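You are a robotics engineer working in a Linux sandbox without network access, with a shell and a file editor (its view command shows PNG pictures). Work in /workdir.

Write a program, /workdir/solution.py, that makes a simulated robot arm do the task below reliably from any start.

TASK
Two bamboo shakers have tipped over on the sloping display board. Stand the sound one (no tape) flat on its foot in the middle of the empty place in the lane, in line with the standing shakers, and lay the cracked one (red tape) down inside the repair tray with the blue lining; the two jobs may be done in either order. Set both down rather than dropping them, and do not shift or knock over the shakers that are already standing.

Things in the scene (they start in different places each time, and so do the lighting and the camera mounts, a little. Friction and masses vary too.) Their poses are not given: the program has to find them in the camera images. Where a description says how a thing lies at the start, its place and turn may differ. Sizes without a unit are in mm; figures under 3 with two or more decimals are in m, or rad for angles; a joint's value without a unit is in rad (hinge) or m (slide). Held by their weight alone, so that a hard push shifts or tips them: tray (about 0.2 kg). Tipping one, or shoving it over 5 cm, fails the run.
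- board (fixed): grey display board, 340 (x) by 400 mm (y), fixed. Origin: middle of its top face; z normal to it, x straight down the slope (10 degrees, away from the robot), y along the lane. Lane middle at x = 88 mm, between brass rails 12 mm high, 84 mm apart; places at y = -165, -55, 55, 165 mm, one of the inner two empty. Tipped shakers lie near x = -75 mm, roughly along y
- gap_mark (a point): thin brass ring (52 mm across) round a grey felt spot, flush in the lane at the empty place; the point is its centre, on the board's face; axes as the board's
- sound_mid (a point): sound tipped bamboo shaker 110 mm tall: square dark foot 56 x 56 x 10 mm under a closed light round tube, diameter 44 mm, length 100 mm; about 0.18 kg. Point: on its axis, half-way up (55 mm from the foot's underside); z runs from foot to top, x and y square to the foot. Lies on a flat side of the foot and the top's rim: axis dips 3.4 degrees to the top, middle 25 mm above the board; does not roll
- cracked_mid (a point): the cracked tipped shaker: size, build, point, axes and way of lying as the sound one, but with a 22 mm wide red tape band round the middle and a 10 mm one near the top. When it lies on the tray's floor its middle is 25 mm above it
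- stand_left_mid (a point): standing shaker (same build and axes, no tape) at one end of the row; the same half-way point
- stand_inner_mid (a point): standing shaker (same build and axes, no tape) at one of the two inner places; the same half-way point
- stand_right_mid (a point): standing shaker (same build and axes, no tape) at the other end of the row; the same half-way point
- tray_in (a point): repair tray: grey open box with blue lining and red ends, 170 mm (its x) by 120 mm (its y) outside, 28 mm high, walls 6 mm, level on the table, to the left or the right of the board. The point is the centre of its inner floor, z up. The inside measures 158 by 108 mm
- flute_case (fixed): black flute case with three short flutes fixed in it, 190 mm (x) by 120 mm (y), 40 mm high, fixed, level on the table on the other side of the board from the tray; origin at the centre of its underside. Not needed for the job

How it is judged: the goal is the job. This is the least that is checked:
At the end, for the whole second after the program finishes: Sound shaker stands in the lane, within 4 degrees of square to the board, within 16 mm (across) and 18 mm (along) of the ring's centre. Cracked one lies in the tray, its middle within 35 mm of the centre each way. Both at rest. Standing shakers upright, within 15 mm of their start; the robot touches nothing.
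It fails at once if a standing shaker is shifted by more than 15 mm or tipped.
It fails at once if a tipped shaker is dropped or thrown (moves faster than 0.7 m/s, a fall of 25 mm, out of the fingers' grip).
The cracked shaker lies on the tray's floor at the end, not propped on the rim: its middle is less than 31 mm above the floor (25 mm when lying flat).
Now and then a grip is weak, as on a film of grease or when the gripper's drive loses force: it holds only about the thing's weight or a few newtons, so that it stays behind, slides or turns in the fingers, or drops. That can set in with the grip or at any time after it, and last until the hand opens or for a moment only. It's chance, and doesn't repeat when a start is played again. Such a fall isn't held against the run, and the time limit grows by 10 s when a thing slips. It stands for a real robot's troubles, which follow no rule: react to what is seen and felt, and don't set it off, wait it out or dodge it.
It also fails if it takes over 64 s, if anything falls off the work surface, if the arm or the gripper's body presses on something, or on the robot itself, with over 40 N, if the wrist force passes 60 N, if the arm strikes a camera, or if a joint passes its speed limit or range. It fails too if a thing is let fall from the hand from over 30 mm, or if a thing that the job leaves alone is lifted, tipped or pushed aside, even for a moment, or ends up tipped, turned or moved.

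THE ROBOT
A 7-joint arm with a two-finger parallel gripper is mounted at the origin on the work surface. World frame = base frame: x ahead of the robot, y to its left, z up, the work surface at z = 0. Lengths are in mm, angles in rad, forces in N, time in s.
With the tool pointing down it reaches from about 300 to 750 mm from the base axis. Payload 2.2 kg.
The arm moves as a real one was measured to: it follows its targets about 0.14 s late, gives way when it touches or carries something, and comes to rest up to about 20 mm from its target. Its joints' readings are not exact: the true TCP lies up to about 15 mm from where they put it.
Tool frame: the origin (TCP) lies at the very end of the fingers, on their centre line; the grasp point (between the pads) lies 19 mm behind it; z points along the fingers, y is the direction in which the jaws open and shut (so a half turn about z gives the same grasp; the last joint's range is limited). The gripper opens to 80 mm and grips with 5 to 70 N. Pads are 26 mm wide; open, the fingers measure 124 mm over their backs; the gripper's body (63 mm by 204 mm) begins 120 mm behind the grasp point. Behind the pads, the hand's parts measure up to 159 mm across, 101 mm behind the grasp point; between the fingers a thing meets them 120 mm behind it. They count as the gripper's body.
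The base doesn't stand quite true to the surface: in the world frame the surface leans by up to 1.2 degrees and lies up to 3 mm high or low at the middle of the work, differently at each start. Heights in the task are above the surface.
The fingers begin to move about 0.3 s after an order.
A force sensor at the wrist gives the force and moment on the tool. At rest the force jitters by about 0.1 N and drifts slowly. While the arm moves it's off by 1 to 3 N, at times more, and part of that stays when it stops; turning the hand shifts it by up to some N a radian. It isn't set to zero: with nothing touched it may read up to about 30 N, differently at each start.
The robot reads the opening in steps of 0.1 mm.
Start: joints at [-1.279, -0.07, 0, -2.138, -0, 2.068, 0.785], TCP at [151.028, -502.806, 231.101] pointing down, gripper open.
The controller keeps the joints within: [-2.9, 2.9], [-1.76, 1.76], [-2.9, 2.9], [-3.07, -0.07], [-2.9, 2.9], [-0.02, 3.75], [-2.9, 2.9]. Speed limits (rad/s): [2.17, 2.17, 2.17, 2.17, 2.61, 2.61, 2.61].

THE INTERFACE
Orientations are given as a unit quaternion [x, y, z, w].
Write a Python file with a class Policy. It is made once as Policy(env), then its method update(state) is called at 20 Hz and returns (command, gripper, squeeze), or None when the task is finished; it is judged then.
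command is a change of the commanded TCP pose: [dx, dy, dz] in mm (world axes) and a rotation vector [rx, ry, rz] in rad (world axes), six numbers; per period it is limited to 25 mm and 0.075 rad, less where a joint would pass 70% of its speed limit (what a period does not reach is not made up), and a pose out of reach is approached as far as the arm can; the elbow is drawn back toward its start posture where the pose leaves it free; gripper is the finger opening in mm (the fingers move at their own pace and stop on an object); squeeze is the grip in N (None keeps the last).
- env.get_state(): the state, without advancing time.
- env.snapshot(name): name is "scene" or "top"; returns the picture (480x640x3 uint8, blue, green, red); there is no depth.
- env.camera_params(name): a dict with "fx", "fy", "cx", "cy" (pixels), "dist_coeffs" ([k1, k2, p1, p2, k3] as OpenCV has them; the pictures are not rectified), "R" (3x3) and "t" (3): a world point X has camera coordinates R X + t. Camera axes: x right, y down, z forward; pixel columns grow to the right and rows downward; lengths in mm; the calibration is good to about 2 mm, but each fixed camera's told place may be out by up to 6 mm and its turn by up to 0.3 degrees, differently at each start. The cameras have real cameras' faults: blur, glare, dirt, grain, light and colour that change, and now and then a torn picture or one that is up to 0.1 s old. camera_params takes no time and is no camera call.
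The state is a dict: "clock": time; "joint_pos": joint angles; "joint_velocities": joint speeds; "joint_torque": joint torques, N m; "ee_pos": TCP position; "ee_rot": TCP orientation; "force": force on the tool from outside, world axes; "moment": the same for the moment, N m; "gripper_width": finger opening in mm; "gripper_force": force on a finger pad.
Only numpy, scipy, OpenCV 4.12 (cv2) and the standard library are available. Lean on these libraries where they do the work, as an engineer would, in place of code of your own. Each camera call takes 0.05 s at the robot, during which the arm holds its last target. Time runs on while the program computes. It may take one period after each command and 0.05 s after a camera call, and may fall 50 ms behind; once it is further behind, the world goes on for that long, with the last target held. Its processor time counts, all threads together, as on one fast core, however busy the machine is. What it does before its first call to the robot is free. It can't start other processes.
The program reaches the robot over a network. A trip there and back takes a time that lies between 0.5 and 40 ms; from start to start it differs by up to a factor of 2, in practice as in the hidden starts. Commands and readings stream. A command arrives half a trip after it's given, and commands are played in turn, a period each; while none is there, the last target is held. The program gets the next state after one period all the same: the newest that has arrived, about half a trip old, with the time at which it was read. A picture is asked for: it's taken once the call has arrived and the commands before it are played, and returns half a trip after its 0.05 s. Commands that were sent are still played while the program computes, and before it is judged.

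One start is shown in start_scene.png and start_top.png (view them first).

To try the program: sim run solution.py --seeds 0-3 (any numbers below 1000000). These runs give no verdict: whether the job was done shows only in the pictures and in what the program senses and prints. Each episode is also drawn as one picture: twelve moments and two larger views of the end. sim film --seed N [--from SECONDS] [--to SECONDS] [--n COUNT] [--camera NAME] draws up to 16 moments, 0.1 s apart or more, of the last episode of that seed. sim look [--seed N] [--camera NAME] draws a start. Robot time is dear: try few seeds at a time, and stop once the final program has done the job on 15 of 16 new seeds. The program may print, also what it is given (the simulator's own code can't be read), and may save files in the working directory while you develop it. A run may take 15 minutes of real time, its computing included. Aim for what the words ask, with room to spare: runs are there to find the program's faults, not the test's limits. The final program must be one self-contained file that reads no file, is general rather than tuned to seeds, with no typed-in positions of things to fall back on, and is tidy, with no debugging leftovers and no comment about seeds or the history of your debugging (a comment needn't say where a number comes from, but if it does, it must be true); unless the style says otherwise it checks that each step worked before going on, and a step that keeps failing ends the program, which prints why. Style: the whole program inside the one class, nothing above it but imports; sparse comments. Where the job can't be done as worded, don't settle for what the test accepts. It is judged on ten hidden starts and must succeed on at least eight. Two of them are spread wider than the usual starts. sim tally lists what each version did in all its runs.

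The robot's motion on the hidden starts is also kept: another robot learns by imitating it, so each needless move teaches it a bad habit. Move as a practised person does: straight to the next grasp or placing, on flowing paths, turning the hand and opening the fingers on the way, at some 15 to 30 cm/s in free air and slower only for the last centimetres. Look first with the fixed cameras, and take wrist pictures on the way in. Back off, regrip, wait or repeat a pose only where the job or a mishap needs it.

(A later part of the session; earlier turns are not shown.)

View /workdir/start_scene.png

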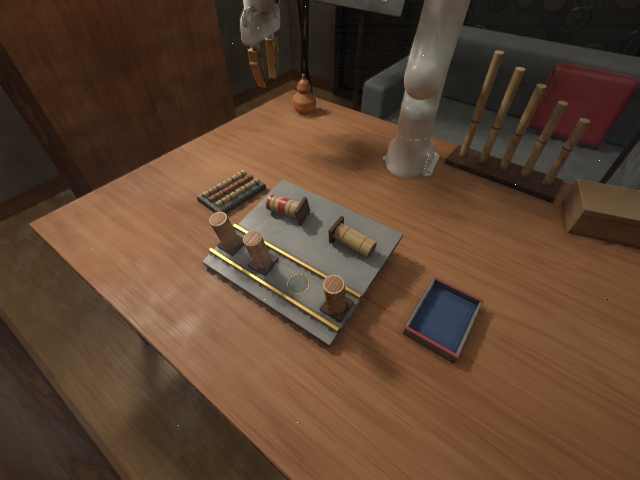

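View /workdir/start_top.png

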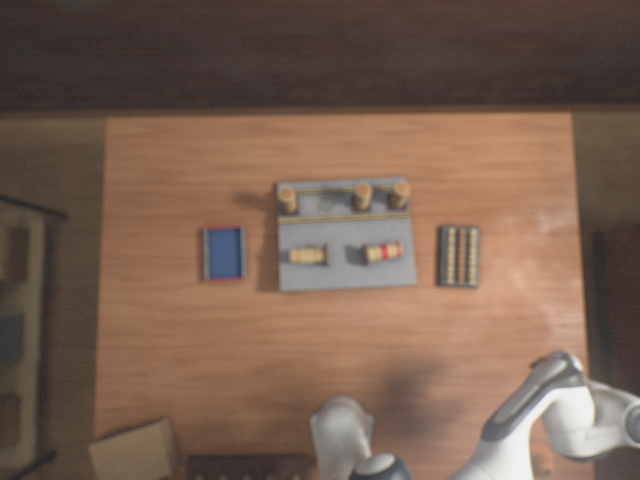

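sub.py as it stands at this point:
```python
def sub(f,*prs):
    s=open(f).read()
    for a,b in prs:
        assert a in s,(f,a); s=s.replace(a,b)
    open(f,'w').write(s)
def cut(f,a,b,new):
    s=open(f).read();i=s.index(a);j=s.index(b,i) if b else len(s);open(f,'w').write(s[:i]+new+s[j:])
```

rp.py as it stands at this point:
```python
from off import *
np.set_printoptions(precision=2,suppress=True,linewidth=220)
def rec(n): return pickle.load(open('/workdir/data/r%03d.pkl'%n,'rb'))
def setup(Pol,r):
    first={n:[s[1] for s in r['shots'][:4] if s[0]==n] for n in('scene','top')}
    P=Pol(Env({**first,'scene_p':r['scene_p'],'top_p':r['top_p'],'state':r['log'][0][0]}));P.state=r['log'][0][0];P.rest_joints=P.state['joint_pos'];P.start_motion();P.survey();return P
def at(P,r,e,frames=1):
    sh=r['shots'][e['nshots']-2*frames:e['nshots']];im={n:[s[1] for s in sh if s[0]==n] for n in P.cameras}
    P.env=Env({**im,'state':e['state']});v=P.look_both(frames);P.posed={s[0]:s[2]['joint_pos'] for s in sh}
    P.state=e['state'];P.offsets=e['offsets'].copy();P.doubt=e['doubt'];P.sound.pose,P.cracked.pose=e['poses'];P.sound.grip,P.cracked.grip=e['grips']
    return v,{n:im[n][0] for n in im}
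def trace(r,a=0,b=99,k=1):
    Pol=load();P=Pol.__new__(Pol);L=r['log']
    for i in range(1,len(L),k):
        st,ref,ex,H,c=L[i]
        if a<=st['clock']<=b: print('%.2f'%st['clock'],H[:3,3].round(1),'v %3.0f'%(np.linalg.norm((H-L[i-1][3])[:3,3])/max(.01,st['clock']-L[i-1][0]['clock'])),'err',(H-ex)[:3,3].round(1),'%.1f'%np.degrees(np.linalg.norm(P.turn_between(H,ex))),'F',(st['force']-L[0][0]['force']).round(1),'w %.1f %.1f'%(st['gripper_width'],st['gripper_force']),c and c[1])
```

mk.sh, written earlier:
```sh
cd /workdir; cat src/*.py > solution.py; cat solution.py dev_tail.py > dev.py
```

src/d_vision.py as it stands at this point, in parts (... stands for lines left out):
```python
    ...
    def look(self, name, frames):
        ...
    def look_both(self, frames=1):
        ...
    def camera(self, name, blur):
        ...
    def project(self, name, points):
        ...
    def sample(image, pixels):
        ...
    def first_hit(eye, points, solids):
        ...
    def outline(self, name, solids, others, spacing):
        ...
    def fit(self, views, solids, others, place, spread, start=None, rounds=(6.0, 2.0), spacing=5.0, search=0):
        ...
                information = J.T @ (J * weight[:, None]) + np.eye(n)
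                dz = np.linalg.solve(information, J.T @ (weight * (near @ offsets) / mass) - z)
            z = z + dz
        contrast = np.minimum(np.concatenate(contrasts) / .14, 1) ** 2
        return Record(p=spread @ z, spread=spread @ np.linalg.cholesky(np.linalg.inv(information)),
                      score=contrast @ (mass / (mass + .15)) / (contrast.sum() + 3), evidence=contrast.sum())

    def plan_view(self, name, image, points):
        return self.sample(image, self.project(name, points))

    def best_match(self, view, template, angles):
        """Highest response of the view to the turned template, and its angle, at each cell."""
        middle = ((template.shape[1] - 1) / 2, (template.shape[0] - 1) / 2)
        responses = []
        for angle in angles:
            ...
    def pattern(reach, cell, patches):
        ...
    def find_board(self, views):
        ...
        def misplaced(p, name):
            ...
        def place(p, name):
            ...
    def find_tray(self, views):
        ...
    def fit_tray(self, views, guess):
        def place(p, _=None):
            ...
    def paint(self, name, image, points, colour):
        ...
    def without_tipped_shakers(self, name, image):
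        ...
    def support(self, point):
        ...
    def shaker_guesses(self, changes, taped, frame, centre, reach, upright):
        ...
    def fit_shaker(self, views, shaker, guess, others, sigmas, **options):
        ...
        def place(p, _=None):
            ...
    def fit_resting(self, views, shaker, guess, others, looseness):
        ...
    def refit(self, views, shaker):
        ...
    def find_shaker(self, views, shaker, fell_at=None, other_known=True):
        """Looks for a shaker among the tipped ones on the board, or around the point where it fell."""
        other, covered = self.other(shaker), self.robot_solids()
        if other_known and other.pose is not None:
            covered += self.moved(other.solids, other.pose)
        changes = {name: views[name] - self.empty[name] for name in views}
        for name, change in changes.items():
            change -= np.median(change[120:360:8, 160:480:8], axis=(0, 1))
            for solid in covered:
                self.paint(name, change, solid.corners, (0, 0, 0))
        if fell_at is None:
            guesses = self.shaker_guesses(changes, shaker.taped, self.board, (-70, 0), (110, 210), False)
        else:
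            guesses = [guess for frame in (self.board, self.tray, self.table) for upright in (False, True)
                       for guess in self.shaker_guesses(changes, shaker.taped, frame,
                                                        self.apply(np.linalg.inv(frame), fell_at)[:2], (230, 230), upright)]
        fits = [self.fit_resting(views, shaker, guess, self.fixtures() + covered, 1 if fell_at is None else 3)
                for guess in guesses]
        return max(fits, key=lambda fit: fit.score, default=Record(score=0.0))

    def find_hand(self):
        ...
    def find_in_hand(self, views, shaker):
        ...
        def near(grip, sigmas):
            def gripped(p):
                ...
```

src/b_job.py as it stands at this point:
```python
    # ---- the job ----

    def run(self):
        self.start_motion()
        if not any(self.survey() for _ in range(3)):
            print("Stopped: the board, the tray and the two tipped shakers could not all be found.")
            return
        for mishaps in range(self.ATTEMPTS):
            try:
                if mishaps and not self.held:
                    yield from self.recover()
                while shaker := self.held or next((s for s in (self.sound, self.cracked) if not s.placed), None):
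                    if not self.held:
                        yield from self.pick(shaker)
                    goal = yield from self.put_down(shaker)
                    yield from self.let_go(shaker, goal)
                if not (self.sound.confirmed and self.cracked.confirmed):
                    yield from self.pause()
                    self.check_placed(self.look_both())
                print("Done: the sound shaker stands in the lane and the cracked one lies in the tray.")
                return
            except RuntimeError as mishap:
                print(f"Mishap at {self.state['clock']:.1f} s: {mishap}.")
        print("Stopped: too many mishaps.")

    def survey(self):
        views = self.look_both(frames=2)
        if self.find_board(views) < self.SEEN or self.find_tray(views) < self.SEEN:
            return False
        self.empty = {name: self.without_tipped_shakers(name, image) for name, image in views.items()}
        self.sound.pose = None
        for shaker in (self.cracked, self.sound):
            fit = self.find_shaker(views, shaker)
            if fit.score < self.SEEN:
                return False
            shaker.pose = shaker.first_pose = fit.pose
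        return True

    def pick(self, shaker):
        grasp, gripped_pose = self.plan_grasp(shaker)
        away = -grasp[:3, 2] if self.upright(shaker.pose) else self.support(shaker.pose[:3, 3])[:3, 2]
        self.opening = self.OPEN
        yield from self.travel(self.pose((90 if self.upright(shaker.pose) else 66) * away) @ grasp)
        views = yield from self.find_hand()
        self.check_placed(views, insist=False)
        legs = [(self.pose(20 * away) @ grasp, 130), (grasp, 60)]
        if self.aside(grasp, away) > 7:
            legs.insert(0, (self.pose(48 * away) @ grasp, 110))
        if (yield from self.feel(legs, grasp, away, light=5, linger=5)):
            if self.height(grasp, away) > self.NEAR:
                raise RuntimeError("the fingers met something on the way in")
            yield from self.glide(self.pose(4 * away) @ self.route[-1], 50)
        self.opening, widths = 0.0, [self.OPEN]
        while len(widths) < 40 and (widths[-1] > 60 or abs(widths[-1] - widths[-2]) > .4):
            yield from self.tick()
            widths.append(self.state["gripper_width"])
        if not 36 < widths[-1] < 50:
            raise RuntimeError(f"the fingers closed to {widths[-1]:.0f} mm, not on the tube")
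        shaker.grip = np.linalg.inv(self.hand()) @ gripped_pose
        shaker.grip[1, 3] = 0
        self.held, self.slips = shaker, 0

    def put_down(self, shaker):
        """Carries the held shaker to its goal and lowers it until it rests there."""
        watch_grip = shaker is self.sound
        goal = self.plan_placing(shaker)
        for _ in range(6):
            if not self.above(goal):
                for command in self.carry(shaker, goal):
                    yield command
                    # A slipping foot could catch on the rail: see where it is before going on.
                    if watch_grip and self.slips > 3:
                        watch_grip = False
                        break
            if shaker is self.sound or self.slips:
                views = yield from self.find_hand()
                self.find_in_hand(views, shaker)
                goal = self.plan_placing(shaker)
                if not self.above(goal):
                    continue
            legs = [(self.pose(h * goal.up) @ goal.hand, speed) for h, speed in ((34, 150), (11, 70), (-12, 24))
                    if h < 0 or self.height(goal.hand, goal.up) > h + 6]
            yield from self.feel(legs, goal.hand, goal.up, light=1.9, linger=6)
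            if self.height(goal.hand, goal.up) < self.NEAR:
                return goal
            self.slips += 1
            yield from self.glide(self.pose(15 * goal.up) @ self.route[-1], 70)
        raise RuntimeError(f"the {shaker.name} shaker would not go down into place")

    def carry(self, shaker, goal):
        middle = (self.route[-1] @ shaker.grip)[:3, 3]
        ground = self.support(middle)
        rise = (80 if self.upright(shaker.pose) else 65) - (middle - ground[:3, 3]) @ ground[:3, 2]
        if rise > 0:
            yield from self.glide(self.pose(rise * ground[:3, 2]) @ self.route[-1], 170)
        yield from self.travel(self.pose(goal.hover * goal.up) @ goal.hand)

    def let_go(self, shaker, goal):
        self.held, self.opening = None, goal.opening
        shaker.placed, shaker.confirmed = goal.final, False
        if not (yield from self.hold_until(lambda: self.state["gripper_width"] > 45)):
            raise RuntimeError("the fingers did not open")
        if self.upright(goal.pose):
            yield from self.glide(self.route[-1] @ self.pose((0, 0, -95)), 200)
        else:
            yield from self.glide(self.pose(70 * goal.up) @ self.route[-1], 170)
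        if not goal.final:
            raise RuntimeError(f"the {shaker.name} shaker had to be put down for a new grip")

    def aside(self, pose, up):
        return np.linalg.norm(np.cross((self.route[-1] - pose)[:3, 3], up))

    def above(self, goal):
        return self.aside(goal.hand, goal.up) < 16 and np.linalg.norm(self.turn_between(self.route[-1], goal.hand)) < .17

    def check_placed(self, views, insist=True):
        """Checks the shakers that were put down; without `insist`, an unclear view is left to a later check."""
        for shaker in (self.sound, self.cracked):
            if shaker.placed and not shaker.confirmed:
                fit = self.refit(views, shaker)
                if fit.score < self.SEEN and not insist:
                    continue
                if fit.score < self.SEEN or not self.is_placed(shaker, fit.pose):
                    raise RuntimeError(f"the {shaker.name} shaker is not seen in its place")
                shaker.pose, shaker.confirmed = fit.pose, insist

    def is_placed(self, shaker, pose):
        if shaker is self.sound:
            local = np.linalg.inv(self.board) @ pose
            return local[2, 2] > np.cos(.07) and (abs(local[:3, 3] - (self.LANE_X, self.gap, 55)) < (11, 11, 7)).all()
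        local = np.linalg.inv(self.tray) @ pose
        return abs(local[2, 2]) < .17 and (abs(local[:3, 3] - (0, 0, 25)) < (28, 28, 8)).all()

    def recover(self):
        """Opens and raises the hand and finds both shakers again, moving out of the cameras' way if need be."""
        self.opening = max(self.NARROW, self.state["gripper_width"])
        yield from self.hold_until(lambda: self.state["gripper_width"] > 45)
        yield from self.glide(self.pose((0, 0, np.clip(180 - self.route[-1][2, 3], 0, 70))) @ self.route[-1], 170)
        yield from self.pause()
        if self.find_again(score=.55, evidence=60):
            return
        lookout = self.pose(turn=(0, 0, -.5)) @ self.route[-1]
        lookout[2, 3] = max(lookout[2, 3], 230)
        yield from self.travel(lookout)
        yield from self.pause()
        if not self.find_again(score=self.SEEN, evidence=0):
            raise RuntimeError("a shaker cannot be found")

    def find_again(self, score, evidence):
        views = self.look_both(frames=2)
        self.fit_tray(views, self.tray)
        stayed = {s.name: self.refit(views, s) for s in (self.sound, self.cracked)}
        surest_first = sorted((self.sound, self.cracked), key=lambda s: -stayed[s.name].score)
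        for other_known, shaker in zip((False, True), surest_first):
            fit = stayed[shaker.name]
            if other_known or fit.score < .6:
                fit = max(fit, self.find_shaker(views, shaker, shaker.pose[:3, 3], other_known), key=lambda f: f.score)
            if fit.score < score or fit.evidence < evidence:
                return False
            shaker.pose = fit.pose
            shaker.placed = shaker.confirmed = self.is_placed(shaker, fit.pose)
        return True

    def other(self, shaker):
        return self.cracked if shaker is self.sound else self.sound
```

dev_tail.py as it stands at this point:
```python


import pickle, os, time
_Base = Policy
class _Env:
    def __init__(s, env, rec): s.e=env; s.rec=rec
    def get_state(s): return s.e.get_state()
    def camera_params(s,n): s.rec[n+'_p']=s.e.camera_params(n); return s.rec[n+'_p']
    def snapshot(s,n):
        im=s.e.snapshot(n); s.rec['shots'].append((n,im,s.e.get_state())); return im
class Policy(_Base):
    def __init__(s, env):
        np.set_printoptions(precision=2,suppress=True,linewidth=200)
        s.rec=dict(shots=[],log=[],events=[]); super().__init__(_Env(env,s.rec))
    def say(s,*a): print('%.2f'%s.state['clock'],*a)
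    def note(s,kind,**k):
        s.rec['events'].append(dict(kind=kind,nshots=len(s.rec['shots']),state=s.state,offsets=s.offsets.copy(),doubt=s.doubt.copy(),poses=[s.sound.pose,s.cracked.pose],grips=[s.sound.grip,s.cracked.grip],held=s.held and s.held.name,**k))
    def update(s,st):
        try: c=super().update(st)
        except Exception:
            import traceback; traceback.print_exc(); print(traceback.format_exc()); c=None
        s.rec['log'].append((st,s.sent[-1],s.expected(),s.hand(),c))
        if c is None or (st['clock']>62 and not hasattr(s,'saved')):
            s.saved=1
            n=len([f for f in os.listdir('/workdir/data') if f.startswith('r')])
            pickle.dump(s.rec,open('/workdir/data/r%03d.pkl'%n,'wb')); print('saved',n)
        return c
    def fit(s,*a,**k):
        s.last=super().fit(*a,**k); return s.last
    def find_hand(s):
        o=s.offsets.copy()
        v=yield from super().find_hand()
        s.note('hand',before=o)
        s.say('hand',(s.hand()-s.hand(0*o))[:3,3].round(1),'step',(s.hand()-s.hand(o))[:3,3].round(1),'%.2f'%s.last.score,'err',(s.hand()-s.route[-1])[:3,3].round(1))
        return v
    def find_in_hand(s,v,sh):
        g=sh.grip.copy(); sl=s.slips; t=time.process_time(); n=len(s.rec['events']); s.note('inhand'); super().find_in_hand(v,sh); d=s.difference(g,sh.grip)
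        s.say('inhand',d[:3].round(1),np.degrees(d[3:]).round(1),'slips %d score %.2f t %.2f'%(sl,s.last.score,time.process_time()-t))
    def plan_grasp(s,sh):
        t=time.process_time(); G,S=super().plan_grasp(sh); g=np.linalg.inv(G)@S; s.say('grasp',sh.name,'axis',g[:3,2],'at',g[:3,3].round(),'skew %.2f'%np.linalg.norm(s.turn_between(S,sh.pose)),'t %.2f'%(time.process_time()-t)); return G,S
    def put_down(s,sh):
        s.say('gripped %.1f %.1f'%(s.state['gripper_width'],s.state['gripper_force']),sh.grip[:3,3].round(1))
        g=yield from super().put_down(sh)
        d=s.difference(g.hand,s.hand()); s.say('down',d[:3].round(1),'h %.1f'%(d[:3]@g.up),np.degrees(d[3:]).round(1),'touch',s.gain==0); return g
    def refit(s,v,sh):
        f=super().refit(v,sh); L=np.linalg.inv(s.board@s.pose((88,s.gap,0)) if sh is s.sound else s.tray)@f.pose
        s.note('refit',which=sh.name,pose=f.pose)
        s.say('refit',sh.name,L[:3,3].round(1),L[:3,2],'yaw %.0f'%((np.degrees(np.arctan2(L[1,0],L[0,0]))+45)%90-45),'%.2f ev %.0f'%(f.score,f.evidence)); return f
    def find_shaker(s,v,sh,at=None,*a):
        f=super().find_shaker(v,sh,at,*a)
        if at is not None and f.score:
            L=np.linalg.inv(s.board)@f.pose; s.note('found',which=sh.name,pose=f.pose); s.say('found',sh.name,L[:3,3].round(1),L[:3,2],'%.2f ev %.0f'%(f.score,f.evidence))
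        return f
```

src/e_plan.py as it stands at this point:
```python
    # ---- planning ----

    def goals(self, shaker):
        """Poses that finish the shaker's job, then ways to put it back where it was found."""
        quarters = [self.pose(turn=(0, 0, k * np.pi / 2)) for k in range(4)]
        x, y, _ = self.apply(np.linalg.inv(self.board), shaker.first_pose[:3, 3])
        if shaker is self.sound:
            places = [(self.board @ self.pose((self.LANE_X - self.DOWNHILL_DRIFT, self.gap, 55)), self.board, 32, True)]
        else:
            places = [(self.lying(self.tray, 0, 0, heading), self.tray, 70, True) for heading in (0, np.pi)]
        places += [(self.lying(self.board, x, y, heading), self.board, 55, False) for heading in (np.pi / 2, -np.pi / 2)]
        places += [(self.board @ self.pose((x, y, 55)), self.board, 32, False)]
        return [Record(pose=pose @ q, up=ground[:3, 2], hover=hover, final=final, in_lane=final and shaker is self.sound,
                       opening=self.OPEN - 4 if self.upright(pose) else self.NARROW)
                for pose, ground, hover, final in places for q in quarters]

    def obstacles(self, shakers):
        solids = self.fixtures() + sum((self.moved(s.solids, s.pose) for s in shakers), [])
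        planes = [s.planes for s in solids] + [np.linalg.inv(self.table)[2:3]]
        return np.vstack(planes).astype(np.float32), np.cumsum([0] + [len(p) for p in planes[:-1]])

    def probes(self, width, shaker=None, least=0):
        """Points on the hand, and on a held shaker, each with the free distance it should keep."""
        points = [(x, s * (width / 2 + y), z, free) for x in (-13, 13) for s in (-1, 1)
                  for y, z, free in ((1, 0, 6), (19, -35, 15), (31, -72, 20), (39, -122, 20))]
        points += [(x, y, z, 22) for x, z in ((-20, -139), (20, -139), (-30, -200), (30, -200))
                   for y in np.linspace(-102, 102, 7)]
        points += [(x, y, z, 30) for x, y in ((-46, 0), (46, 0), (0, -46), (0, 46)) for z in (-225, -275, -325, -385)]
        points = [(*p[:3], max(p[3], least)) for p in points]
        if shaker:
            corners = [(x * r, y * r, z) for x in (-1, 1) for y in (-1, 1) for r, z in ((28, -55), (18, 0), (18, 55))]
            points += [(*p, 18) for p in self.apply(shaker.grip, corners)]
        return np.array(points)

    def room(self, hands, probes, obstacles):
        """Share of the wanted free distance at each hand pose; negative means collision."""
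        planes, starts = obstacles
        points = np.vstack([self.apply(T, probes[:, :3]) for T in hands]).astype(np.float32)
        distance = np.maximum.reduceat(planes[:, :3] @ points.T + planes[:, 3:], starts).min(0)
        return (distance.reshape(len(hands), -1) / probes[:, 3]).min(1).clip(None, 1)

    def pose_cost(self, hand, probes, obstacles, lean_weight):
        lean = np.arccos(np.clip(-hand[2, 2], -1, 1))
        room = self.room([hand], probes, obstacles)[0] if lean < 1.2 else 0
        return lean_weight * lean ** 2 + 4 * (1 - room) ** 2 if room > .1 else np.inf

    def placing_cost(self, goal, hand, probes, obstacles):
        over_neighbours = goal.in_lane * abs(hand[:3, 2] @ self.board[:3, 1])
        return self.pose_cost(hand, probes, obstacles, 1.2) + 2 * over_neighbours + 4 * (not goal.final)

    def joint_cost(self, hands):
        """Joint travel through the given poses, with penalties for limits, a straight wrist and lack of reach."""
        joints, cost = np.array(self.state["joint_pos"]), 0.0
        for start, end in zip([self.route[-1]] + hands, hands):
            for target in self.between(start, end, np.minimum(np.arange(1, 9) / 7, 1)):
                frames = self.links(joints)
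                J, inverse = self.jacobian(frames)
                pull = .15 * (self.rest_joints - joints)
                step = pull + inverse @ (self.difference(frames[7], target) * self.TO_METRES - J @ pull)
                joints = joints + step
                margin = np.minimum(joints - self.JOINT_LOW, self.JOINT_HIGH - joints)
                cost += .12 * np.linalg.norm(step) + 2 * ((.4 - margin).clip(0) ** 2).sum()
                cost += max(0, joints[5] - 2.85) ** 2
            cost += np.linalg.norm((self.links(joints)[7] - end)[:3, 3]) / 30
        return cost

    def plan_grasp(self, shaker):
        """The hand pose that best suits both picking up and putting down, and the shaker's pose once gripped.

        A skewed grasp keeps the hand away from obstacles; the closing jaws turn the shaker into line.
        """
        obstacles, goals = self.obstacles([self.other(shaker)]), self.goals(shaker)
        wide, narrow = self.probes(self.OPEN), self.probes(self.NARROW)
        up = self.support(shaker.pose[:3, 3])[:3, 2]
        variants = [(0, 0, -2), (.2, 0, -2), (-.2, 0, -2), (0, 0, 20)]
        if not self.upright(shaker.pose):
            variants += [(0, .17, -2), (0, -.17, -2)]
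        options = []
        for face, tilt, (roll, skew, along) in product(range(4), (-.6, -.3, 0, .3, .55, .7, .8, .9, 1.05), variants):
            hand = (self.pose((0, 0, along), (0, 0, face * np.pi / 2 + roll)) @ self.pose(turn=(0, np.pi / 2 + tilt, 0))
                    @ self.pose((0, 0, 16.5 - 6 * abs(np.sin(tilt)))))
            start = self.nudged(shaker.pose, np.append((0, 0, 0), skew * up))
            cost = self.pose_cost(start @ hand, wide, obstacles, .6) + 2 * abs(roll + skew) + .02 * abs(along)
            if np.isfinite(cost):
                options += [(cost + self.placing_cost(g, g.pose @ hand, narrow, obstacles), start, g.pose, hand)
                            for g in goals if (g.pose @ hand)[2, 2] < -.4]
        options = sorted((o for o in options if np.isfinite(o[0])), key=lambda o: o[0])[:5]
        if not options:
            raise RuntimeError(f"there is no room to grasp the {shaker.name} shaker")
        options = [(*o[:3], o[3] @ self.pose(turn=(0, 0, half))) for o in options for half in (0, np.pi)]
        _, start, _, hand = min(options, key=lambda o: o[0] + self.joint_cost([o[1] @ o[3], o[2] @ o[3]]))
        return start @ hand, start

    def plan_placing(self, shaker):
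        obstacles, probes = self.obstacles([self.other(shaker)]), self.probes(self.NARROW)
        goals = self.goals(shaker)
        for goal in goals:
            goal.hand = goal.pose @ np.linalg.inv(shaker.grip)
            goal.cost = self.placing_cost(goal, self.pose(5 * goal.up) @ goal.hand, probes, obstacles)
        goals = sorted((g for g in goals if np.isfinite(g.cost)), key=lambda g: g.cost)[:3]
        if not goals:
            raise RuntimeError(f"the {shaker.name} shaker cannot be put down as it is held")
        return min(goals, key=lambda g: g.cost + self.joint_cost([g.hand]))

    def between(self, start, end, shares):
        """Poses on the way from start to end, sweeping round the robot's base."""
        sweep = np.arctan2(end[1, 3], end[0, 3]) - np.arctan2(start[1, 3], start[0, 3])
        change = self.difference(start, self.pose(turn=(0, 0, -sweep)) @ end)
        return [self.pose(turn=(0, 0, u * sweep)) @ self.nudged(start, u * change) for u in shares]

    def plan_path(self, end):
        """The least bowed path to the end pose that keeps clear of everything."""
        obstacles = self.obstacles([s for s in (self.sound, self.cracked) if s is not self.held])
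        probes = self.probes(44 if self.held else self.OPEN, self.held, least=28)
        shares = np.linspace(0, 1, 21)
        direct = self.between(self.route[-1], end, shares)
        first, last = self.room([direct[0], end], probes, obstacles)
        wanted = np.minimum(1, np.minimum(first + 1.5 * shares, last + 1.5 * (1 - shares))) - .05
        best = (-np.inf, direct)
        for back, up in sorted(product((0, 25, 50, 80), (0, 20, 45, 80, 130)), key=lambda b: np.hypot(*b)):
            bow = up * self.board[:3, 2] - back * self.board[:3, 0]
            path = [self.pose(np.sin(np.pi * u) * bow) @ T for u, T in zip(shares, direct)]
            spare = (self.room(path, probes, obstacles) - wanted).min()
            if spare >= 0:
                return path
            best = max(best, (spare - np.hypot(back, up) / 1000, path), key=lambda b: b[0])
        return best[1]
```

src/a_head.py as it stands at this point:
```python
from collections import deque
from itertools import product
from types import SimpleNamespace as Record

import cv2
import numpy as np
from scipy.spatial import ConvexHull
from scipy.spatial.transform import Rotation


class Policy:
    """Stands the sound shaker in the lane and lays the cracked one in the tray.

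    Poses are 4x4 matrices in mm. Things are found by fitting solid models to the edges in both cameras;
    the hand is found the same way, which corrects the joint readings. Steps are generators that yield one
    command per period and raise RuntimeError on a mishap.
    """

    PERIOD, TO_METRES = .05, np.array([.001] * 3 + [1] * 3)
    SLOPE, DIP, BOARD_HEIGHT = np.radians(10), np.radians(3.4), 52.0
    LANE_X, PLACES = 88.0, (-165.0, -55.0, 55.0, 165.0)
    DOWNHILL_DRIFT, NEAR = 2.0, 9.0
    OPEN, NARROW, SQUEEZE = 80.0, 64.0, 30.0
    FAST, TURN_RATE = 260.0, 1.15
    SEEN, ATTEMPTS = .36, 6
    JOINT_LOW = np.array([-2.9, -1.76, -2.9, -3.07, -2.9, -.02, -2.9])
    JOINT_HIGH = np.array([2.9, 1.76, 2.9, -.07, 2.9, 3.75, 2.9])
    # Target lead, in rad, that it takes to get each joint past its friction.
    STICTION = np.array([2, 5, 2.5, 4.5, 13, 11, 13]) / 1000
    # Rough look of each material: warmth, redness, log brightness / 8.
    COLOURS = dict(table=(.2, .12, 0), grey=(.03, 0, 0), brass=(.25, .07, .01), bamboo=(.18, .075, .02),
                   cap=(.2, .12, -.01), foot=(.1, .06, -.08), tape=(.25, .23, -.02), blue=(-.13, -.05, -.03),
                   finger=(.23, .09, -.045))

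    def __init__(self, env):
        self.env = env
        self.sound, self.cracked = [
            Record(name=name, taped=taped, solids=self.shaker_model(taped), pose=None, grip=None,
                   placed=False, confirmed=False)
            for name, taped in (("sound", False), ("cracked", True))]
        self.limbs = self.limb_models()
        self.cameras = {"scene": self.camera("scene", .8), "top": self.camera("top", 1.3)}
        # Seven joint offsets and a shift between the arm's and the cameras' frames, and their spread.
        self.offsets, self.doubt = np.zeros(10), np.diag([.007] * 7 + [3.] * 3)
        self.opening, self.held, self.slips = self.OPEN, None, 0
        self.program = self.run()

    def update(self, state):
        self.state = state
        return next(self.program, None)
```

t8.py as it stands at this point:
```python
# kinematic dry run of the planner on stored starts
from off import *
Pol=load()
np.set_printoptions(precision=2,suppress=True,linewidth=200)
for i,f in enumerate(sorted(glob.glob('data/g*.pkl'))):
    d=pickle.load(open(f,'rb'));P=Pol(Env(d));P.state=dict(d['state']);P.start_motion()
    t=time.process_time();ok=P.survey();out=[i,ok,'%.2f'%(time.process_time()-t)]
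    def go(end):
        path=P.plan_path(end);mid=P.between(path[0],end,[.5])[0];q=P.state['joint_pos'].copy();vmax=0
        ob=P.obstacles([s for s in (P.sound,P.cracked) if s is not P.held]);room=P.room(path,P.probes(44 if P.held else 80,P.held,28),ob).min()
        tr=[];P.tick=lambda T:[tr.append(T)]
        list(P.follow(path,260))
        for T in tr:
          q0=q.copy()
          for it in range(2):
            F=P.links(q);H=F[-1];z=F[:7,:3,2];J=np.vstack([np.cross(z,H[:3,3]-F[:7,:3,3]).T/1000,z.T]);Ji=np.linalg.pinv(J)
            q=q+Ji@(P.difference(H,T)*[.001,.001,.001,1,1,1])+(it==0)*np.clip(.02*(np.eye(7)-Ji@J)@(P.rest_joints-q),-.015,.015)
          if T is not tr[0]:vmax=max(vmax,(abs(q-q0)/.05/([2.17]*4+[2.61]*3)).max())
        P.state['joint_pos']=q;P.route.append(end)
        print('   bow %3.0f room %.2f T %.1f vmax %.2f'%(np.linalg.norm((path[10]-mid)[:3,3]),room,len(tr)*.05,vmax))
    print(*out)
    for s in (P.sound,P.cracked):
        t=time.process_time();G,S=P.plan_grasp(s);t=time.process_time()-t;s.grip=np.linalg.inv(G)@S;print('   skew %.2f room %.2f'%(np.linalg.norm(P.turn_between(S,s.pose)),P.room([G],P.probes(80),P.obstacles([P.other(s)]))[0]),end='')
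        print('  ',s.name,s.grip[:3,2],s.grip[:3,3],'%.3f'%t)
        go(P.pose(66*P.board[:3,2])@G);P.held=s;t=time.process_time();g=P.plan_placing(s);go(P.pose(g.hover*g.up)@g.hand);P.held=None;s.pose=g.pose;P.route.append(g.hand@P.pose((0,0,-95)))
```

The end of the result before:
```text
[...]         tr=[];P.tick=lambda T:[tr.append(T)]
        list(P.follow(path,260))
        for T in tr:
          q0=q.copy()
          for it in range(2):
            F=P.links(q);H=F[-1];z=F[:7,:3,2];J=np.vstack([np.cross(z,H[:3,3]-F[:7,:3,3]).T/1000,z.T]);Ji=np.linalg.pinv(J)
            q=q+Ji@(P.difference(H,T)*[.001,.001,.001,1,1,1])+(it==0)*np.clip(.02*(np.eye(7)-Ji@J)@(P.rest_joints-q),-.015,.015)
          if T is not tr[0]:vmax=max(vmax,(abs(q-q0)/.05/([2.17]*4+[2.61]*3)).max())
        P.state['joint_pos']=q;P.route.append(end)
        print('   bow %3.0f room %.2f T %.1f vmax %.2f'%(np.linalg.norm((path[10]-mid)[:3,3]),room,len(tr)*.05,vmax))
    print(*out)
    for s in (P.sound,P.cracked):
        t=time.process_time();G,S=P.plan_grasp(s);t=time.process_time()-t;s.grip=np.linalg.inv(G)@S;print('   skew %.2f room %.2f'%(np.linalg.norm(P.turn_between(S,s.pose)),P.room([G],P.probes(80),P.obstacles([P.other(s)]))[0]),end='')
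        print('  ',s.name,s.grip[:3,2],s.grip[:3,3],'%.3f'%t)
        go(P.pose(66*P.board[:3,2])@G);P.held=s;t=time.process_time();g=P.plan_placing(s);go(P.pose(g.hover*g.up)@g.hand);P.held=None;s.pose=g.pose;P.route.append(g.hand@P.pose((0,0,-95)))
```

```bash
cd /workdir && cp -r src src_bak1 && cat > e20.py <<'EOF'
from sub import *
sub('src/d_vision.py',
("""    def plan_view(self, name, image, points):
        return self.sample(image, self.project(name, points))
""","""    def plan_view(self, name, image, points):
        return self.sample(image, self.project(name, points))
"""),
("""        changes = {name: views[name] - self.empty[name] for name in views}
        for name, change in changes.items():
            change -= np.median(change[120:360:8, 160:480:8], axis=(0, 1))
            for solid in covered:
                self.paint(name, change, solid.corners, (0, 0, 0))
""","""        # The tray may have been pushed, which shows as a change along its walls.
        walls = [np.vstack([then.corners, now.corners]) for then, now in zip(self.first_tray[1:], self.tray_solids[1:])]
        changes = {name: views[name] - self.empty[name] for name in views}
        for name, change in changes.items():
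            change -= np.median(change[120:360:8, 160:480:8], axis=(0, 1))
            for corners in walls + [solid.corners for solid in covered]:
                self.paint(name, change, corners, (0, 0, 0))
"""),
("""        fits = [self.fit_resting(views, shaker, guess, self.fixtures() + covered, 1 if fell_at is None else 3)
                for guess in guesses]
        return max(fits, key=lambda fit: fit.score, default=Record(score=0.0))
""","""        others, looseness = self.fixtures() + covered, 1 if fell_at is None else 3
        fits = [self.fit_resting(views, shaker, guess, others, looseness) for guess in guesses]
        if fell_at is not None and all(fit.score < .55 for fit in fits):
            fits += [self.fit_resting(views, shaker, self.nudged(guess, (0, 0, 0, 0, 0, turn)), others, looseness)
                     for guess in guesses if not self.upright(guess) for turn in (-.55, .55)]
        return max(fits, key=lambda fit: fit.score, default=Record(score=0.0, evidence=0.0))
"""))
sub('src/b_job.py',
("""        self.sound.pose = None
""","""        self.first_tray, self.sound.pose = self.tray_solids, None
"""))
EOF
python3 e20.py; sh mk.sh; cat > f2.py <<'EOF'
from rp import *
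Pol=load();r=rec(21);P=setup(Pol,r);T=[]
ev=[e for e in r['events'] if e['kind']=='found' and e['which']=='cracked']
for e in ev:
    v,im=at(P,r,e,2);P.fit_tray(v,P.tray)
    t=time.process_time();f=P.find_shaker(v,P.cracked,P.cracked.pose[:3,3],True)
    L=np.linalg.inv(P.table)@f.pose
    print('%.1f'%e['state']['clock'],L[:3,3],L[:3,2],'%.2f %.0f t %.2f'%(f.score,f.evidence,time.process_time()-t),(np.linalg.inv(P.table)@P.tray)[:3,3],(np.linalg.inv(P.table)@P.tray)[:3,0])
    if f.score>.5: pickle.dump((f.pose,P.tray),open('f2.pkl','wb'))
    for c in P.cameras: T.append(draw(P,c,im[c],P.moved(P.cracked.solids,f.pose),centre=P.apply(P.board,[-8,250,-30]),half=(50,40),sc=4))
cv2.imwrite('z.png',tile(T[:8],4))
EOF
OMP_NUM_THREADS=1 python3 f2.py
```

```text
19.1 [-13.1  251.03  23.49] [ 0.93  0.36 -0.03] 0.52 171 t 0.57 [-55.55 341.55   6.97] [0.98 0.18 0.  ]
22.0 [-17.03 250.61  19.61] [ 0.93  0.35 -0.05] 0.61 92 t 0.48 [-57.55 342.34   5.25] [ 0.98  0.18 -0.  ]
25.9 [-13.29 251.29  24.15] [ 0.94  0.35 -0.04] 0.53 168 t 0.50 [-57.31 341.9    4.93] [ 0.98  0.18 -0.  ]
27.4 [-13.56 251.25  24.03] [ 0.94  0.35 -0.05] 0.53 168 t 0.54 [-57.19 341.91   4.98] [ 0.98  0.18 -0.  ]
30.1 [-13.17 250.73  24.13] [ 0.93  0.36 -0.04] 0.53 168 t 0.56 [-56.72 341.74   5.32] [0.98 0.18 0.  ]
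31.2 [-13.31 250.89  23.97] [ 0.93  0.35 -0.04] 0.53 168 t 0.44 [-56.67 341.74   5.43] [0.98 0.18 0.  ]
33.6 [-13.29 250.67  23.56] [ 0.93  0.37 -0.04] 0.55 167 t 0.56 [-56.38 341.76   5.67] [0.98 0.18 0.  ]
42.1 [-14.7  250.56  21.76] [ 0.92  0.38 -0.05] 0.54 134 t 0.56 [-57.69 339.62   3.76] [ 0.98  0.17 -0.  ]
44.8 [-13.16 250.44  23.17] [ 0.93  0.37 -0.03] 0.57 159 t 0.37 [-56.94 340.14   4.15] [ 0.99  0.17 -0.  ]
```

View /workdir/z.png

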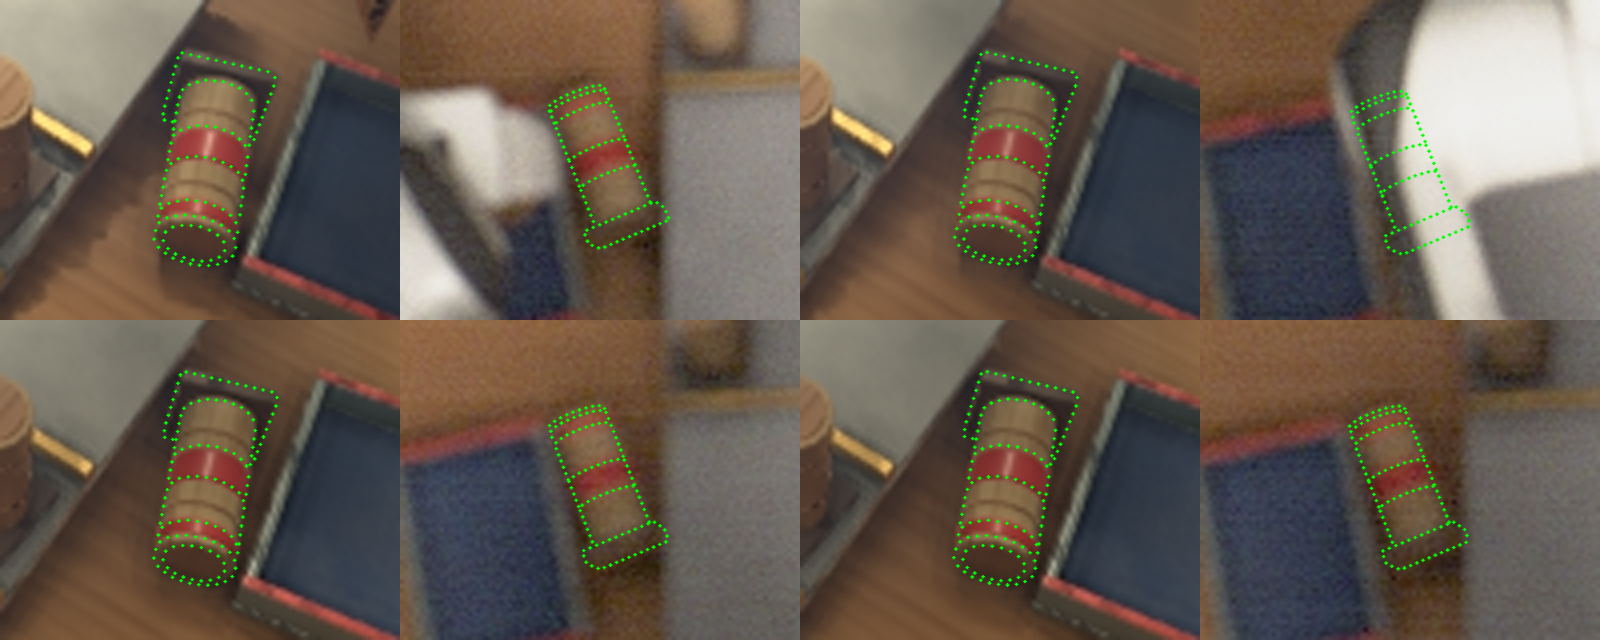

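```bash
cd /workdir && cat > e21.py <<'EOF'
from sub import *
cut('src/e_plan.py','    def plan_grasp(','    def plan_placing(','''    def grasp_options(self, shaker, opening, tilts, variants):
        """Ways to grasp and then place, cheapest first; a variant is (roll, skew, place along the axis, depth).

        A skewed grasp keeps the hand away from obstacles; the closing jaws turn the shaker into line.
        """
        obstacles, goals = self.obstacles([self.other(shaker)]), self.goals(shaker)
        picking, placing = self.probes(opening), self.probes(self.NARROW)
        up, options = self.support(shaker.pose[:3, 3])[:3, 2], []
        for face, tilt, (roll, skew, along, depth) in product(range(4), tilts, variants):
            hand = (self.pose((0, 0, along), (0, 0, face * np.pi / 2 + roll)) @ self.pose(turn=(0, np.pi / 2 + tilt, 0))
                    @ self.pose((0, 0, depth - 6 * abs(np.sin(tilt)))))
            pose = self.nudged(shaker.pose, np.append((0, 0, 0), skew * up))
            cost = self.pose_cost(pose @ hand, picking, obstacles, .6)
            cost += 2 * abs(roll + skew) + .02 * abs(along) + .04 * (self.OPEN - opening) + .08 * (self.DEPTH - depth)
            if np.isfinite(cost):
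                options += [Record(cost=cost + self.placing_cost(goal, goal.pose @ hand, placing, obstacles),
                                   pose=pose, goal=goal.pose, hand=hand, opening=opening)
                            for goal in goals if (goal.pose @ hand)[2, 2] < -.4]
        return sorted((o for o in options if np.isfinite(o.cost)), key=lambda o: o.cost)

    def cheapest_in_reach(self, options):
        best = Record(cost=np.inf)
        for i, option in enumerate(options[:40]):
            if i >= 5 and best.cost < option.cost + 2.5:
                break
            for half in (0, np.pi):
                hand = option.hand @ self.pose(turn=(0, 0, half))
                effort = self.joint_cost([option.pose @ hand, option.goal @ hand])
                if effort < 6 and option.cost + effort < best.cost:
                    best = Record(cost=option.cost + effort, hand=option.pose @ hand, pose=option.pose,
                                  opening=option.opening)
        return best

    def plan_grasp(self, shaker):
        """The hand pose and opening that best suit picking up and putting down, and the shaker's pose once gripped."""
        usual = [(0, 0, -2), (.2, 0, -2), (-.2, 0, -2), (0, 0, 20)]
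        if not self.upright(shaker.pose):
            usual += [(0, .17, -2), (0, -.17, -2)]
        tilts = (-.6, -.3, 0, .3, .55, .7, .8, .9, 1.05)
        best = self.cheapest_in_reach(self.grasp_options(shaker, self.OPEN, tilts, [(*v, self.DEPTH) for v in usual]))
        if best.cost > 7:
            cramped = list(product((0, -.2, .2, -.4, .4), [0], (-20, -2, 20, 35), (self.DEPTH, 9)))
            options = self.grasp_options(shaker, self.TIGHT, (-.3, 0, .3, .7, .9), cramped)
            best = min(best, self.cheapest_in_reach(options), key=lambda o: o.cost)
        if not np.isfinite(best.cost):
            raise RuntimeError(f"there is no room to grasp the {shaker.name} shaker")
        return best

''')
sub('src/e_plan.py',("((1, 0, 6), (19, -35, 15),","((1, 0, 6), (4, 0, 6), (9, -13, 6), (14, -25, 8), (19, -35, 15),"))
sub('src/a_head.py',("OPEN, NARROW, SQUEEZE = 80.0, 64.0, 30.0","OPEN, NARROW, TIGHT, DEPTH, SQUEEZE = 80.0, 64.0, 56.0, 16.5, 30.0"))
sub('src/b_job.py',
("""        grasp, gripped_pose = self.plan_grasp(shaker)
        away = -grasp[:3, 2] if self.upright(shaker.pose) else self.support(shaker.pose[:3, 3])[:3, 2]
        self.opening = self.OPEN
        yield from self.travel(self.pose((90 if self.upright(shaker.pose) else 66) * away) @ grasp)
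        views = yield from self.find_hand()
""","""        plan = self.plan_grasp(shaker)
        grasp, self.opening = plan.hand, plan.opening
        if self.upright(shaker.pose):
            away, hover = -grasp[:3, 2], 90
        else:
            away, hover = self.support(shaker.pose[:3, 3])[:3, 2], 66
            if plan.opening < self.OPEN:
                away = np.cross(grasp[:3, 1], np.cross(away, grasp[:3, 1]))
                away /= np.linalg.norm(away)
        yield from self.travel(self.pose(hover * away) @ grasp)
        views = yield from self.find_hand()
        if np.linalg.norm((self.hand() - self.route[-1])[:3, 3]) > 35:
            yield from self.halt()
            raise RuntimeError(f"the hand cannot reach the {shaker.name} shaker")
"""),
("""widths = 0.0, [self.OPEN]
        while len(widths) < 40 and (widths[-1] > 60 or""","""widths = 0.0, [self.OPEN]
        while len(widths) < 40 and (widths[-1] > min(60, plan.opening - 4) or"""),
("@ gripped_pose","@ plan.pose"),
("""                if fit.score < self.SEEN or not self.is_placed(shaker, fit.pose):
""","""                if fit.score < self.SEEN or not self.is_placed(shaker, fit.pose):
                    shaker.placed = False
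"""))
cut('src/b_job.py','        if self.find_again(score=.55','    def other(','''        if self.find_again(score=.5, evidence=70):
            return
        x, y, _ = next(s for s in (self.sound, self.cracked) if not s.placed).pose[:3, 3]
        bearing = max(np.arctan2(y, x) - .75, -1.3) - np.arctan2(self.route[-1][1, 3], self.route[-1][0, 3])
        lookout = self.pose(turn=(0, 0, bearing)) @ self.route[-1]
        lookout[2, 3] = max(lookout[2, 3], 230)
        yield from self.travel(lookout)
        yield from self.pause()
        if not self.find_again(score=self.SEEN, evidence=0):
            raise RuntimeError("a shaker cannot be found")

    def find_again(self, score, evidence):
        """Finds the shakers that are not in place, if the pictures are clear enough; the others are checked later."""
        views = self.look_both(frames=2)
        self.fit_tray(views, self.tray)
        self.sound.confirmed = self.cracked.confirmed = False
        stayed = [(self.refit(views, s), s) for s in (self.sound, self.cracked) if not s.placed]
        for fit, shaker in sorted(stayed, key=lambda pair: -pair[0].score):
            other_known = len(stayed) == 1 or fit.score < max(f.score for f, _ in stayed)
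            if other_known or fit.score < .6:
                fit = max(fit, self.find_shaker(views, shaker, shaker.pose[:3, 3], other_known), key=lambda f: f.score)
            if fit.score < score or fit.evidence < evidence:
                return False
            shaker.pose = fit.pose
            shaker.placed = shaker.confirmed = self.is_placed(shaker, fit.pose)
        return True

''')
sub('dev_tail.py',("G,S=super().plan_grasp(sh);","p=super().plan_grasp(sh); G,S=p.hand,p.pose;"),("'t %.2f'%(time.process_time()-t)); return G,S","'cost %.1f open %d t %.2f'%(p.cost,p.opening,time.process_time()-t)); return p"))
sub('t8.py',("G,S=P.plan_grasp(s);","p=P.plan_grasp(s);G,S=p.hand,p.pose;"),("'%.3f'%t)","'%.3f cost %.1f open %d'%(t,p.cost,p.opening))"))
EOF
python3 e21.py; sh mk.sh; OMP_NUM_THREADS=1 python3 t8.py | grep -e sound -e cracked
cat > f3.py <<'EOF'
from rp import *
Pol=load();r=rec(21);P=setup(Pol,r)
e=[e for e in r['events'] if e['kind']=='found' and e['which']=='cracked'][0]
v,im=at(P,r,e,2);P.route.append(P.hand());P.fit_tray(v,P.tray)
P.cracked.pose=P.find_shaker(v,P.cracked,P.cracked.pose[:3,3],True).pose
t=time.process_time();p=P.plan_grasp(P.cracked);print(p.cost,p.opening,time.process_time()-t,np.linalg.inv(p.hand)@p.pose,p.hand)
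print([P.room([P.pose((0,0,h))@p.hand],P.probes(p.opening),P.obstacles([P.sound])) for h in (0,10,25,50)])
EOF
OMP_NUM_THREADS=1 python3 f3.py
```

```text
   skew 0.00 room 1.00   sound [ 0.5   0.   -0.87] [  1.    -0.   -13.03] 0.072 cost 1.4 open 80
   skew 0.00 room 1.00   cracked [1. 0. 0.] [  2.    0.  -16.5] 0.065 cost 0.4 open 80
   skew 0.00 room 1.00   sound [ 0.5   0.   -0.87] [  1.     0.   -13.03] 0.078 cost 1.4 open 80
   skew 0.00 room 1.00   cracked [1. 0. 0.] [  2.    0.  -16.5] 0.069 cost 0.5 open 80
   skew 0.00 room 1.00   sound [ 0.5  -0.   -0.87] [  1.     0.   -13.03] 0.079 cost 1.4 open 80
   skew 0.00 room 1.00   cracked [1. 0. 0.] [  2.    0.  -16.5] 0.082 cost 0.4 open 80
   skew 0.00 room 1.00   sound [ 0.5   0.   -0.87] [  1.     0.   -13.03] 0.074 cost 1.4 open 80
   skew 0.00 room 1.00   cracked [1. 0. 0.] [  2.    0.  -16.5] 0.076 cost 0.4 open 80
   skew 0.00 room 0.92   sound [ 0.5   0.   -0.87] [  1.     0.   -13.03] 0.087 cost 1.5 open 80
   skew 0.00 room 1.00   cracked [-1.  0.  0.] [ -2.    0.  -16.5] 0.081 cost 0.5 open 80
   skew 0.00 room 1.00   sound [ 0.5   0.   -0.87] [  1.     0.   -13.03] 0.072 cost 1.5 open 80
   skew 0.00 room 1.00   cracked [1. 0. 0.] [  2.   -0.  -16.5] 0.067 cost 0.5 open 80
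   skew 0.00 room 1.00   sound [ 0.5   0.   -0.87] [  1.    -0.   -13.03] 0.071 cost 1.4 open 80
   skew 0.00 room 1.00   cracked [1. 0. 0.] [  2.    0.  -16.5] 0.061 cost 0.4 open 80
   skew 0.17 room 1.00   sound [ 0.5   0.   -0.87] [  1.     0.   -13.03] 0.073 cost 2.0 open 80
   skew 0.00 room 1.00   cracked [1. 0. 0.] [  2.    0.  -16.5] 0.069 cost 0.4 open 80
   skew 0.17 room 1.00   sound [ 0.5   0.   -0.87] [  1.    -0.   -13.03] 0.067 cost 2.0 open 80
   skew 0.00 room 1.00   cracked [1. 0. 0.] [  2.    0.  -16.5] 0.077 cost 0.4 open 80
   skew 0.00 room 1.00   sound [ 0.5   0.   -0.87] [  1.     0.   -13.03] 0.077 cost 1.5 open 80
   skew 0.00 room 1.00   cracked [1. 0. 0.] [  2.    0.  -16.5] 0.080 cost 0.4 open 80
   skew 0.00 room 1.00   sound [ 0.5   0.   -0.87] [  1.    -0.   -13.03] 0.073 cost 1.6 open 80
   skew 0.00 room 1.00   cracked [1. 0. 0.] [  2.    0.  -16.5] 0.079 cost 0.5 open 80
   skew 0.00 room 1.00   sound [ 0.5   0.   -0.87] [  1.     0.   -13.03] 0.071 cost 1.6 open 80
   skew 0.00 room 1.00   cracked [1. 0. 0.] [  2.   -0.  -16.5] 0.067 cost 0.5 open 80
   skew 0.00 room 1.00   sound [ 0.5   0.   -0.87] [  1.     0.   -13.03] 0.070 cost 1.5 open 80
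   skew 0.00 room 1.00   cracked [1. 0. 0.] [  2.    0.  -16.5] 0.060 cost 0.6 open 80
   skew 0.00 room 1.00   sound [ 0.62  0.   -0.78] [  1.24   0.   -13.37] 0.073 cost 1.7 open 80
   skew 0.00 room 1.00   cracked [-1. -0.  0.] [ -2.   -0.  -16.5] 0.072 cost 0.6 open 80
   skew 0.17 room 0.96   sound [ 0.5   0.   -0.87] [  1.     0.   -13.03] 0.067 cost 2.0 open 80
   skew 0.00 room 1.00   cracked [-1. -0.  0.] [ -2.    0.  -16.5] 0.071 cost 0.5 open 80
   skew 0.00 room 1.00   sound [ 0.5   0.   -0.87] [  1.     0.   -13.03] 0.069 cost 1.4 open 80
   skew 0.00 room 1.00   cracked [-1. -0.  0.] [ -2.    0.  -16.5] 0.072 cost 0.5 open 80
   skew 0.00 room 1.00   sound [ 0.5   0.   -0.87] [  1.     0.   -13.03] 0.072 cost 1.5 open 80
   skew 0.00 room 1.00   cracked [-1. -0.  0.] [ -2.    0.  -16.5] 0.071 cost 0.5 open 80
   skew 0.00 room 0.80   sound [ 0.5   0.   -0.87] [  1.     0.   -13.03] 0.077 cost 1.7 open 80
   skew 0.00 room 1.00   cracked [-1.  0.  0.] [ -2.    0.  -16.5] 0.071 cost 0.5 open 80
   skew 0.00 room 1.00   sound [ 0.5   0.   -0.87] [  1.     0.   -13.03] 0.080 cost 1.5 open 80
   skew 0.00 room 1.00   cracked [1. 0. 0.] [  2.   -0.  -16.5] 0.071 cost 0.5 open 80
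5.114807363358982 56.0 0.11066279200000007 [[-0.3   0.    0.96 19.11]
 [-0.   -1.    0.    0.  ]
 [ 0.96 -0.    0.3  -8.82]
 [ 0.    0.    0.    1.  ]] [[  0.89   0.37   0.26 465.37]
 [  0.35  -0.93   0.13 263.73]
 [  0.28  -0.02  -0.96   7.22]
 [  0.     0.     0.     1.  ]]
[array([0.13]), array([-0.35]), array([-0.11]), array([1.])]
```

```bash
cd /workdir && cat > e22.py <<'EOF'
from sub import *
sub('src/e_plan.py',
("""            cost = self.pose_cost(pose @ hand, picking, obstacles, .6)
""","""            jaws, back = (pose @ hand)[:3, 1:3].T * [[1], [-1]]
            away = back if self.upright(pose) else np.cross(jaws, np.cross(up, jaws))
            away = away / (np.linalg.norm(away) + 1e-9)
            cost = self.pose_cost([self.pose(h * away) @ pose @ hand for h in (0, 12, 25, 45)], picking, obstacles, .6)
"""),
("pose=pose, goal=goal.pose, hand=hand, opening=opening)","pose=pose, goal=goal.pose, hand=hand, away=away, opening=opening)"),
("""opening=option.opening)""","""away=option.away, opening=option.opening)"""),
("""    def pose_cost(self, hand, probes, obstacles, lean_weight):
        lean = np.arccos(np.clip(-hand[2, 2], -1, 1))
        room = self.room([hand], probes, obstacles)[0] if lean < 1.2 else 0
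""","""    def pose_cost(self, hands, probes, obstacles, lean_weight):
        lean = np.arccos(np.clip(-hands[0][2, 2], -1, 1))
        room = self.room(hands, probes, obstacles).min() if lean < 1.2 else 0
"""),("self.pose_cost(hand, probes, obstacles, 1.2)","self.pose_cost([hand], probes, obstacles, 1.2)"))
cut('src/b_job.py',"        grasp, self.opening = plan.hand","        views = yield from self.find_hand()\n        if np","""        grasp, away, self.opening = plan.hand, plan.away, plan.opening
        yield from self.travel(self.pose((90 if self.upright(shaker.pose) else 66) * away) @ grasp)
""")
EOF
python3 e22.py; sh mk.sh; OMP_NUM_THREADS=1 python3 t8.py | grep -e sound -e cracked | cut -c1-110 | awk 'NR%2' ; sed -i 's/P.pose((0,0,h))/P.pose(h*p.away)/' f3.py; OMP_NUM_THREADS=1 python3 f3.py
```

```text
   skew 0.00 room 1.00   sound [ 0.5   0.   -0.87] [  1.    -0.   -13.03] 0.095 cost 1.4 open 80
   skew 0.00 room 1.00   sound [ 0.5   0.   -0.87] [  1.     0.   -13.03] 0.124 cost 1.4 open 80
   skew 0.00 room 1.00   sound [ 0.5  -0.   -0.87] [  1.     0.   -13.03] 0.112 cost 1.4 open 80
   skew 0.00 room 1.00   sound [ 0.5   0.   -0.87] [  1.     0.   -13.03] 0.115 cost 1.4 open 80
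   skew 0.00 room 0.92   sound [ 0.5   0.   -0.87] [  1.     0.   -13.03] 0.104 cost 1.5 open 80
   skew 0.00 room 1.00   sound [ 0.5   0.   -0.87] [  1.     0.   -13.03] 0.101 cost 1.5 open 80
   skew 0.00 room 1.00   sound [ 0.5   0.   -0.87] [  1.    -0.   -13.03] 0.110 cost 1.4 open 80
   skew 0.17 room 1.00   sound [ 0.5   0.   -0.87] [  1.     0.   -13.03] 0.119 cost 2.0 open 80
   skew 0.17 room 1.00   sound [ 0.5   0.   -0.87] [  1.    -0.   -13.03] 0.109 cost 2.0 open 80
   skew 0.00 room 1.00   sound [ 0.5   0.   -0.87] [  1.     0.   -13.03] 0.101 cost 1.5 open 80
   skew 0.00 room 1.00   sound [ 0.5   0.   -0.87] [  1.    -0.   -13.03] 0.117 cost 1.6 open 80
   skew 0.00 room 1.00   sound [ 0.5   0.   -0.87] [  1.     0.   -13.03] 0.096 cost 1.6 open 80
   skew 0.00 room 1.00   sound [ 0.5   0.   -0.87] [  1.     0.   -13.03] 0.108 cost 1.5 open 80
   skew 0.00 room 1.00   sound [ 0.62  0.   -0.78] [  1.24   0.   -13.37] 0.111 cost 1.7 open 80
   skew 0.17 room 0.96   sound [ 0.5   0.   -0.87] [  1.     0.   -13.03] 0.097 cost 2.0 open 80
   skew 0.00 room 1.00   sound [ 0.5   0.   -0.87] [  1.     0.   -13.03] 0.118 cost 1.4 open 80
   skew 0.00 room 1.00   sound [ 0.5   0.   -0.87] [  1.     0.   -13.03] 0.109 cost 1.5 open 80
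   skew 0.00 room 0.80   sound [ 0.5   0.   -0.87] [  1.     0.   -13.03] 0.118 cost 1.7 open 80
   skew 0.00 room 1.00   sound [ 0.5   0.   -0.87] [  1.     0.   -13.03] 0.130 cost 1.5 open 80
Traceback (most recent call last):
  File "/workdir/f3.py", line 6, in <module>
    t=time.process_time();p=P.plan_grasp(P.cracked);print(p.cost,p.opening,time.process_time()-t,np.linalg.inv(p.hand)@p.pose,p.hand)
                            ~~~~~~~~~~~~^^^^^^^^^^^
  File "sol", line 785, in plan_grasp
RuntimeError: there is no room to grasp the cracked shaker
```

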